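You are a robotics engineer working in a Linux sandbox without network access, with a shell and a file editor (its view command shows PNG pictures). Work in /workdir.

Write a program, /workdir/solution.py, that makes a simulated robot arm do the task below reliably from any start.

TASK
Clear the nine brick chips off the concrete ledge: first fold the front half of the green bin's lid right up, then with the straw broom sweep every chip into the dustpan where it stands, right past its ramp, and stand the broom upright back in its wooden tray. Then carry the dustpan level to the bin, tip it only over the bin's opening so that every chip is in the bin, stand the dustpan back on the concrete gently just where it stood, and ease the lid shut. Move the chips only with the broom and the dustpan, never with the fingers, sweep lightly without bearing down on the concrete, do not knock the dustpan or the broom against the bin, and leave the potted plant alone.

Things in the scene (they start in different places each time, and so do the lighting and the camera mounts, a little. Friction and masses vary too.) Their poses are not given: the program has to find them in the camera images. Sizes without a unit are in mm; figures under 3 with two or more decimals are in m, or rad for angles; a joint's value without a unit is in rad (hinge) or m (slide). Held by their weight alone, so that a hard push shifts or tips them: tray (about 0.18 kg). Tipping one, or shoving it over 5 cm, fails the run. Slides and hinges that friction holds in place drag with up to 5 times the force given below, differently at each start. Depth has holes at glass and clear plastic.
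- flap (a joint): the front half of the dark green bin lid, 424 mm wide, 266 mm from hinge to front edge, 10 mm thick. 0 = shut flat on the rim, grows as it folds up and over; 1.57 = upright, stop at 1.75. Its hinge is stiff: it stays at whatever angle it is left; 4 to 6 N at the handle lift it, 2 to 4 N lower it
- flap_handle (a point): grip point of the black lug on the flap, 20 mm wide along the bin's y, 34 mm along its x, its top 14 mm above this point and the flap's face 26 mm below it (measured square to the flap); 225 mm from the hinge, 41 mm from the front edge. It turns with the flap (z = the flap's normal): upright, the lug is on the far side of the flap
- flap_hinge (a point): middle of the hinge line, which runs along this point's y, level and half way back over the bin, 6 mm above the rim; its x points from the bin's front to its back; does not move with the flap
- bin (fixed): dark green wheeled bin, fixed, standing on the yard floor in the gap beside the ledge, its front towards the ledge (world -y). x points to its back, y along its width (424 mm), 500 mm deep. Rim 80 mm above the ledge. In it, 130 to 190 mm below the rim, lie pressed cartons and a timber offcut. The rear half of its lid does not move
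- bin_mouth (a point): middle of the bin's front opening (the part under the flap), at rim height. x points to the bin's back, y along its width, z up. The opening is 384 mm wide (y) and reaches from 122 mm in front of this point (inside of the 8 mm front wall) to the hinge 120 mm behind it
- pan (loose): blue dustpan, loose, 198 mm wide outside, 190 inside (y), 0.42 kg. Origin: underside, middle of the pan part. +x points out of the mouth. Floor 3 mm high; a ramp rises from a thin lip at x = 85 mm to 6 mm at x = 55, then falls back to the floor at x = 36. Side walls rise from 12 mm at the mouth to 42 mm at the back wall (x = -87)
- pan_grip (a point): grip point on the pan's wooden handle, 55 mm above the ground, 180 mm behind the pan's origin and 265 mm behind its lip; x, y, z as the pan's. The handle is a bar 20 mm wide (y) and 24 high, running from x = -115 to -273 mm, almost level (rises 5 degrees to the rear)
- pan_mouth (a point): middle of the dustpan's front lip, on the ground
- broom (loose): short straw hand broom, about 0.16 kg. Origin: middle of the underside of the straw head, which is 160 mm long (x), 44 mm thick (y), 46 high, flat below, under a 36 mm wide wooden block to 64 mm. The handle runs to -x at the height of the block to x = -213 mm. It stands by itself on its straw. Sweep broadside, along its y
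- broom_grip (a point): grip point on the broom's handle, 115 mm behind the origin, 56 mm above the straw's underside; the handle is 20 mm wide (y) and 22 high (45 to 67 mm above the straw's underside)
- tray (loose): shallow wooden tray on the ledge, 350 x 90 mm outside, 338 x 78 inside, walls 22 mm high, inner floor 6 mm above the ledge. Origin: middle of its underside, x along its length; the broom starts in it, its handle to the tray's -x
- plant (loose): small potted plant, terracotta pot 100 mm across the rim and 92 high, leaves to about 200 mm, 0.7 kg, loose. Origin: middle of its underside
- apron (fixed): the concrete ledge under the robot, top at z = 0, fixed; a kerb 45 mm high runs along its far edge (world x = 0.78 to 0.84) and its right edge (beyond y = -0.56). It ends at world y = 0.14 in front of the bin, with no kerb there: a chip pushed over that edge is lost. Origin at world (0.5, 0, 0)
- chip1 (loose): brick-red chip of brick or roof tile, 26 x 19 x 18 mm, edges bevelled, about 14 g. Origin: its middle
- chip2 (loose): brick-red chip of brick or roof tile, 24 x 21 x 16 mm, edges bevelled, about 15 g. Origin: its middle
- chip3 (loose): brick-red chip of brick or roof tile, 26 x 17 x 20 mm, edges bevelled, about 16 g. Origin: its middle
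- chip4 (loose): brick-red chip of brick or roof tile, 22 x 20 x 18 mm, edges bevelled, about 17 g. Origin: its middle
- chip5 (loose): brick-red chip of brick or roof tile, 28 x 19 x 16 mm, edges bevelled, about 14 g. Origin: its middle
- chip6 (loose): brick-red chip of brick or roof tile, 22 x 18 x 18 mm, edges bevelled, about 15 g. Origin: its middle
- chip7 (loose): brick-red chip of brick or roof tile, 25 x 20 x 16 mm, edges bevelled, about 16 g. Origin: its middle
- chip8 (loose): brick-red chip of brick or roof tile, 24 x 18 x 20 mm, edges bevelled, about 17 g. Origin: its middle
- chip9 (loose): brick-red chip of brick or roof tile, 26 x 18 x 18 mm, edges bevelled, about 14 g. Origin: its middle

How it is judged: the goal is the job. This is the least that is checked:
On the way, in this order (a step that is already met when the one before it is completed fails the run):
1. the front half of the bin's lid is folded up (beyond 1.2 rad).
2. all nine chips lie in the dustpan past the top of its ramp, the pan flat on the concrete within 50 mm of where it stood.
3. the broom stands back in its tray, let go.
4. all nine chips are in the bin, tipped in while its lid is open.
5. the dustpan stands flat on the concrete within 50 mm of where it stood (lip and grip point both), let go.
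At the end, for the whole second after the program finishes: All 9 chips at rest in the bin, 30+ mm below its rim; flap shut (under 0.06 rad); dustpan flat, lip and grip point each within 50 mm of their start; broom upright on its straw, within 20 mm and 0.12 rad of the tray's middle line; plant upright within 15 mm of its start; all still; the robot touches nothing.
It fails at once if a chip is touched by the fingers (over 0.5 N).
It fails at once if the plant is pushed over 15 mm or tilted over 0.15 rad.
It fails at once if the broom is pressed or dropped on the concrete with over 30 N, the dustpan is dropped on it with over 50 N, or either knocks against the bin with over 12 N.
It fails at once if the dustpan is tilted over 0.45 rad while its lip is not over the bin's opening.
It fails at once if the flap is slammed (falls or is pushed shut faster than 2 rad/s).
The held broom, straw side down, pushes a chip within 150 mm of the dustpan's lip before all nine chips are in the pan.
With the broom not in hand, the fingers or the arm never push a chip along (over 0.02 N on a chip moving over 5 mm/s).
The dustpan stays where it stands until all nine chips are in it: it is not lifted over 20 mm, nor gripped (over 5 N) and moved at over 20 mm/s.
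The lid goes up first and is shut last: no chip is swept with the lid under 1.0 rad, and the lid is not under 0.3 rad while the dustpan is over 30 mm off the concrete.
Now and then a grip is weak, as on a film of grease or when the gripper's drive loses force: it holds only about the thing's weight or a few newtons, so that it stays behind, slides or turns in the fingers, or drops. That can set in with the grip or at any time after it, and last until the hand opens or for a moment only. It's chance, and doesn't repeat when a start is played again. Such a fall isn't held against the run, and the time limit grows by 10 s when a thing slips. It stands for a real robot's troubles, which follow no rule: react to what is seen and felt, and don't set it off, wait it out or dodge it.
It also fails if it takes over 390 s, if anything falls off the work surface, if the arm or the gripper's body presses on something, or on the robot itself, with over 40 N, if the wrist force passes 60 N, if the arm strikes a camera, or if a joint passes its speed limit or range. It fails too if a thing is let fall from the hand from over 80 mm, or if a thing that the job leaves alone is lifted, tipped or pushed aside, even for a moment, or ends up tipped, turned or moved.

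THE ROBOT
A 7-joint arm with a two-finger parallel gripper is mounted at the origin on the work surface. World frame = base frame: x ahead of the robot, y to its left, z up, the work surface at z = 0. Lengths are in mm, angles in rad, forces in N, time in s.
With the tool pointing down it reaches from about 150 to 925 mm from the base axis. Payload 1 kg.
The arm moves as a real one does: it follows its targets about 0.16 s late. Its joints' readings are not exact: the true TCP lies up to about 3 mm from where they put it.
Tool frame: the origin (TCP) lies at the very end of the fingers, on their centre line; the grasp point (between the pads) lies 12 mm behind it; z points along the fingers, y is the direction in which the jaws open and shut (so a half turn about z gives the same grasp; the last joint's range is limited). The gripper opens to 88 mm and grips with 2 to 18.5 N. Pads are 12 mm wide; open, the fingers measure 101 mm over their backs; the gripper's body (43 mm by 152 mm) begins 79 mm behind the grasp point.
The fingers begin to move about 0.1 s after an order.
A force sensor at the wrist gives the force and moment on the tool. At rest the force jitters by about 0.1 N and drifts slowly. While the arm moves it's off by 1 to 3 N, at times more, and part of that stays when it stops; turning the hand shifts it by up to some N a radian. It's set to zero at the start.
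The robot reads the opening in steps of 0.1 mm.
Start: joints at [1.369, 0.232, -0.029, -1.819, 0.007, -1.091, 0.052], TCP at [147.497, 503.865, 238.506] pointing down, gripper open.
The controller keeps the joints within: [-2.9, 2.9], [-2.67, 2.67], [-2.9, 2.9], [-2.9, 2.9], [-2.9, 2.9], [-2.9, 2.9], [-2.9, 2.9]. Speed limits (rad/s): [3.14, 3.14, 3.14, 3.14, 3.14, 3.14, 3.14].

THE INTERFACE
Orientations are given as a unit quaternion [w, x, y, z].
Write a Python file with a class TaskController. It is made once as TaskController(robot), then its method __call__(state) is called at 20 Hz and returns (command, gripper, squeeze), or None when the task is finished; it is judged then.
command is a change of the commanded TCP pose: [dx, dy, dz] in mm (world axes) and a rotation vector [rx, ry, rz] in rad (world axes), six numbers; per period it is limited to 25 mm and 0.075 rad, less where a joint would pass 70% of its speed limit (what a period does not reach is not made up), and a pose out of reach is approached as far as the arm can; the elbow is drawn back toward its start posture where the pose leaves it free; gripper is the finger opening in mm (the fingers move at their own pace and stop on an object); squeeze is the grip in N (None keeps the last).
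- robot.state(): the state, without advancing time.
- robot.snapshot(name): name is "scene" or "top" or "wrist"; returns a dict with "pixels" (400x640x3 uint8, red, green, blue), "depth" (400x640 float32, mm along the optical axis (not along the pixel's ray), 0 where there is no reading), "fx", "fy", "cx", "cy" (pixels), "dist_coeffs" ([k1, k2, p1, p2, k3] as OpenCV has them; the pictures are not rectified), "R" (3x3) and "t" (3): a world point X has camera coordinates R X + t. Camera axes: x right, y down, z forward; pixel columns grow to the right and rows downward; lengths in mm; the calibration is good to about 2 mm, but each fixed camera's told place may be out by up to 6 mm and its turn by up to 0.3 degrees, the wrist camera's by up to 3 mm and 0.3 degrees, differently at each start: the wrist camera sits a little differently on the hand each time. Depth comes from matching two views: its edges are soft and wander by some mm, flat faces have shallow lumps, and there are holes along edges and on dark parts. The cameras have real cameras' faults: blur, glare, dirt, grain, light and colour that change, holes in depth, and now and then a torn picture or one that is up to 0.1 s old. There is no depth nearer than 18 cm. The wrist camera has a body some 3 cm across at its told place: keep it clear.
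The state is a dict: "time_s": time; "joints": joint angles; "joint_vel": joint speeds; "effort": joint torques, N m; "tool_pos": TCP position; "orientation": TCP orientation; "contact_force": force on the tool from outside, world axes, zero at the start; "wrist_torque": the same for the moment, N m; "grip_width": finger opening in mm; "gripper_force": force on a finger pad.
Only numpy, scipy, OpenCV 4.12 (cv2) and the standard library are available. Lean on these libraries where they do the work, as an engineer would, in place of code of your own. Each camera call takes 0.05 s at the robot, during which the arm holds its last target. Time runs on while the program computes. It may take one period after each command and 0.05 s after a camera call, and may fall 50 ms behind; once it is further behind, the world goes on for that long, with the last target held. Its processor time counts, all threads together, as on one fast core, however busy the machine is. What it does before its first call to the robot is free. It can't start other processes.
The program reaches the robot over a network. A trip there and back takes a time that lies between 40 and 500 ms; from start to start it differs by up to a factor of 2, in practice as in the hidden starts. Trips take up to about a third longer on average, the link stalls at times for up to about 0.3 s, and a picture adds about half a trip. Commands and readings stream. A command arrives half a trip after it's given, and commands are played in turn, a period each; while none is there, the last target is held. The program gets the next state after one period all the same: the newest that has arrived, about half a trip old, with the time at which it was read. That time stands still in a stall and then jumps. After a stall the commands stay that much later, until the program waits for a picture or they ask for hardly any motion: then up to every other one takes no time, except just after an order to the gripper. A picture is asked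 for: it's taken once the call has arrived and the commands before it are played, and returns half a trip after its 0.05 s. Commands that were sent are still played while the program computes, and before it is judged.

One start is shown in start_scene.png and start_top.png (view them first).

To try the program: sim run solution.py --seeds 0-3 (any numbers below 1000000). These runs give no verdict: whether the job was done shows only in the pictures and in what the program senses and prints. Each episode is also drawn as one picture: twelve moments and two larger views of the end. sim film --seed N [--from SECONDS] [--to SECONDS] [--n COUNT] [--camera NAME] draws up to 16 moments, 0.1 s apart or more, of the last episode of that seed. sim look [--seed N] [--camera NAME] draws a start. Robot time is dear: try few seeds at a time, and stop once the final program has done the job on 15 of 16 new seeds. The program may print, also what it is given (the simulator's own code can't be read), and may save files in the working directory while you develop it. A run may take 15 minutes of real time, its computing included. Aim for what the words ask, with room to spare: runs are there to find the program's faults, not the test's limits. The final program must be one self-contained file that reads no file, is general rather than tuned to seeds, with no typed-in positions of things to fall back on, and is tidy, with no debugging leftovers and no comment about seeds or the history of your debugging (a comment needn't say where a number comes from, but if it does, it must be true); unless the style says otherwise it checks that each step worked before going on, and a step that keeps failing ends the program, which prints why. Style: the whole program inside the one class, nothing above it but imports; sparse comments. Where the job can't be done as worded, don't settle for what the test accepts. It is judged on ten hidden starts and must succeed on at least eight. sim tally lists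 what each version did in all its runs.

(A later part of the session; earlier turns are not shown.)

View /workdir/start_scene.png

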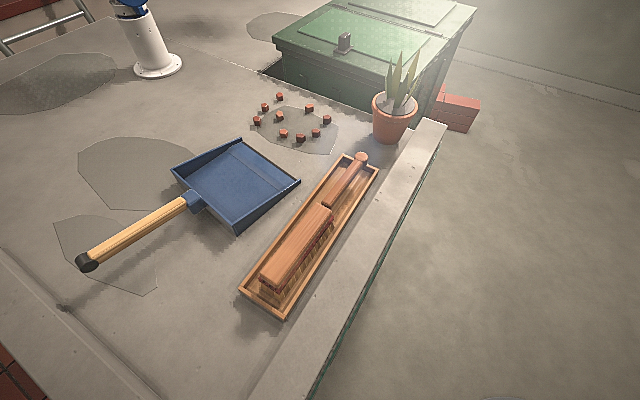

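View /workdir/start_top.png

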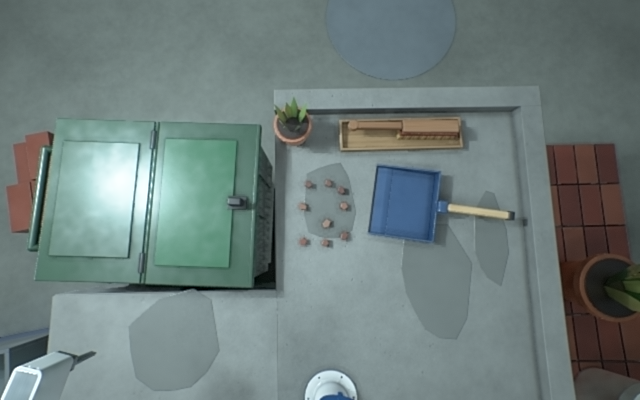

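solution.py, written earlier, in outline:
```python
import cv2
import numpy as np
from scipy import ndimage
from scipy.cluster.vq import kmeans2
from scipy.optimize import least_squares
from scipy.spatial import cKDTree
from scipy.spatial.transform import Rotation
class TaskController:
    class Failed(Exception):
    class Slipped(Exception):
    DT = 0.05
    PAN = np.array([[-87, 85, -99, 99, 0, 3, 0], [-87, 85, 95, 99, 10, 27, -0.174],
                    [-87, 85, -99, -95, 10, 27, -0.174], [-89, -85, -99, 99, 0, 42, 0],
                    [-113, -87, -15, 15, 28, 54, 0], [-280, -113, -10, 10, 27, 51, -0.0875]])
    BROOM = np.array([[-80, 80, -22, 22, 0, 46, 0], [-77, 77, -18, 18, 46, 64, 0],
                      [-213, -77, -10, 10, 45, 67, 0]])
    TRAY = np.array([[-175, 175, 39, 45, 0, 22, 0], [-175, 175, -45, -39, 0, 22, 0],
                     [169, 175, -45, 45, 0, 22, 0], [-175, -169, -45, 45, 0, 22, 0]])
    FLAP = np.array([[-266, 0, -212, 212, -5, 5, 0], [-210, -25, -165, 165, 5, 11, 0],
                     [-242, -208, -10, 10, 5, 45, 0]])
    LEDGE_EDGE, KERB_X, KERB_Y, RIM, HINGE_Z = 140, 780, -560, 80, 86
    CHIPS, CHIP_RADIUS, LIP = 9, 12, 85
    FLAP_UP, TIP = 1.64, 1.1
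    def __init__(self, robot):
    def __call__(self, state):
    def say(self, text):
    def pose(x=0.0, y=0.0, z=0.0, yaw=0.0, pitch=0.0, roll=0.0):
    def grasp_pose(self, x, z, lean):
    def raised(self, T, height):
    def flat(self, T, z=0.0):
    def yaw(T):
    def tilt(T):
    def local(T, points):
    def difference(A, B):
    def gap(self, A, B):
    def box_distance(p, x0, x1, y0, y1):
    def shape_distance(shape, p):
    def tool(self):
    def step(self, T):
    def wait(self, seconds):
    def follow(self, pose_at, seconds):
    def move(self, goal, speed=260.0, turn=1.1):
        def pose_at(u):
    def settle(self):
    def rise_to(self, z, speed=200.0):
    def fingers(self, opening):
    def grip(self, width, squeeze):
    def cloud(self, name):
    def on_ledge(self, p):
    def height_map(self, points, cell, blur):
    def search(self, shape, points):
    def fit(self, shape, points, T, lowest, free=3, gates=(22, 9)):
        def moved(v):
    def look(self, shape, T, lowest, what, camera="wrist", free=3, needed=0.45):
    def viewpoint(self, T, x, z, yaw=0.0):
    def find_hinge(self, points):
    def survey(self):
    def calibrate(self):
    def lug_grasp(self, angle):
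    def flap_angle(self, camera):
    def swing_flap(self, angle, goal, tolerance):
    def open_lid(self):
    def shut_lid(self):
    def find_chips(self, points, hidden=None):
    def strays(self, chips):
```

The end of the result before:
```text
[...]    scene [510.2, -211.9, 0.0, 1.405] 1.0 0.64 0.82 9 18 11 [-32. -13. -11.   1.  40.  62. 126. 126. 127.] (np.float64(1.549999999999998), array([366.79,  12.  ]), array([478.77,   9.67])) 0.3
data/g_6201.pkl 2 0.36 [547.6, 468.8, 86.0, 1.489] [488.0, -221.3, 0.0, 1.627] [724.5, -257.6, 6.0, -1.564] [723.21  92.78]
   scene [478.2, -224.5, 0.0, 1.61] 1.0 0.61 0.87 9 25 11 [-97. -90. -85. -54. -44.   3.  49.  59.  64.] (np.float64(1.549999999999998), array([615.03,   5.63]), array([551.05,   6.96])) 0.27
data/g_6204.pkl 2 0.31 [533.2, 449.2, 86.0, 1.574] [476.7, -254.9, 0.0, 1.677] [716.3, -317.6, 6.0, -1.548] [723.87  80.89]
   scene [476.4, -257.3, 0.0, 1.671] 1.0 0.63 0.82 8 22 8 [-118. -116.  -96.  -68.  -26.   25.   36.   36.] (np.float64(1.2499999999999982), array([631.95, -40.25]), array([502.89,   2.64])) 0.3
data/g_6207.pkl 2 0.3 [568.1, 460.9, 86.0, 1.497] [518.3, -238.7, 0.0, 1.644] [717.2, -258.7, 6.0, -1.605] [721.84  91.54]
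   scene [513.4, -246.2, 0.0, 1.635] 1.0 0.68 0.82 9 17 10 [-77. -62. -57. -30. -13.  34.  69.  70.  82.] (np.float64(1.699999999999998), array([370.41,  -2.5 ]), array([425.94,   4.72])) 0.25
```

```bash
cd /workdir; cat > t2.py <<'E'
import pickle,glob,time,numpy as np
from solution import *
class Rb:
    def snapshot(s,n):
        d=s.o[s.k if n=='wrist' else n];return d[0] if isinstance(d,list) else d
rows=[];r2=[]
def col(h,lo,hi): return cv2.applyColorMap(np.clip((h-lo)/(hi-lo)*255,0,255).astype(np.uint8),cv2.COLORMAP_TURBO)
for f in sorted(glob.glob('data/e*.pkl')):
    r=Rb();r.o=pickle.load(open(f,'rb'));c=TaskController(r)
    c.state=dict(time_s=0,orientation=np.array([0,1.,0,0]),tool_pos=np.zeros(3),grip_width=88);c.target=c.tool()
    list(c.survey());row=[]
    for n in ('scene','top','wrist'):
        r.k='pan';p=c.cloud(n);h,xy=c.height_map(p[p[:,2]<60],2.,2.5);row.append(cv2.resize(col(h[110:270,120:370],-5,25),None,fx=2,fy=2,interpolation=0))
    r.k='broom';p=c.cloud('wrist');B,_=c.fit(c.BROOM,p,c.broom,40);q=c.local(B,p)
    im=np.zeros((320,440,3),np.uint8)
    for (a,b),cl in (((-60,60),(0,255,0)),((-180,-100),(0,128,255))):
        m=(q[:,0]>a)&(q[:,0]<b)&(abs(q[:,1])<54)&(q[:,2]>-9)&(q[:,2]<69)
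        im[(280-q[m,2]*4).astype(int),(220+q[m,1]*4).astype(int)]=cl
    for x0,x1,y0,y1,z0,z1,_ in c.BROOM: cv2.rectangle(im,(int(220+4*y0),int(280-4*z0)),(int(220+4*y1),int(280-4*z1)),(255,255,255))
    rows.append(np.hstack(row+[im]))
cv2.imwrite('v.png',np.vstack(rows))
E
python3 t2.py
```

View /workdir/v.png

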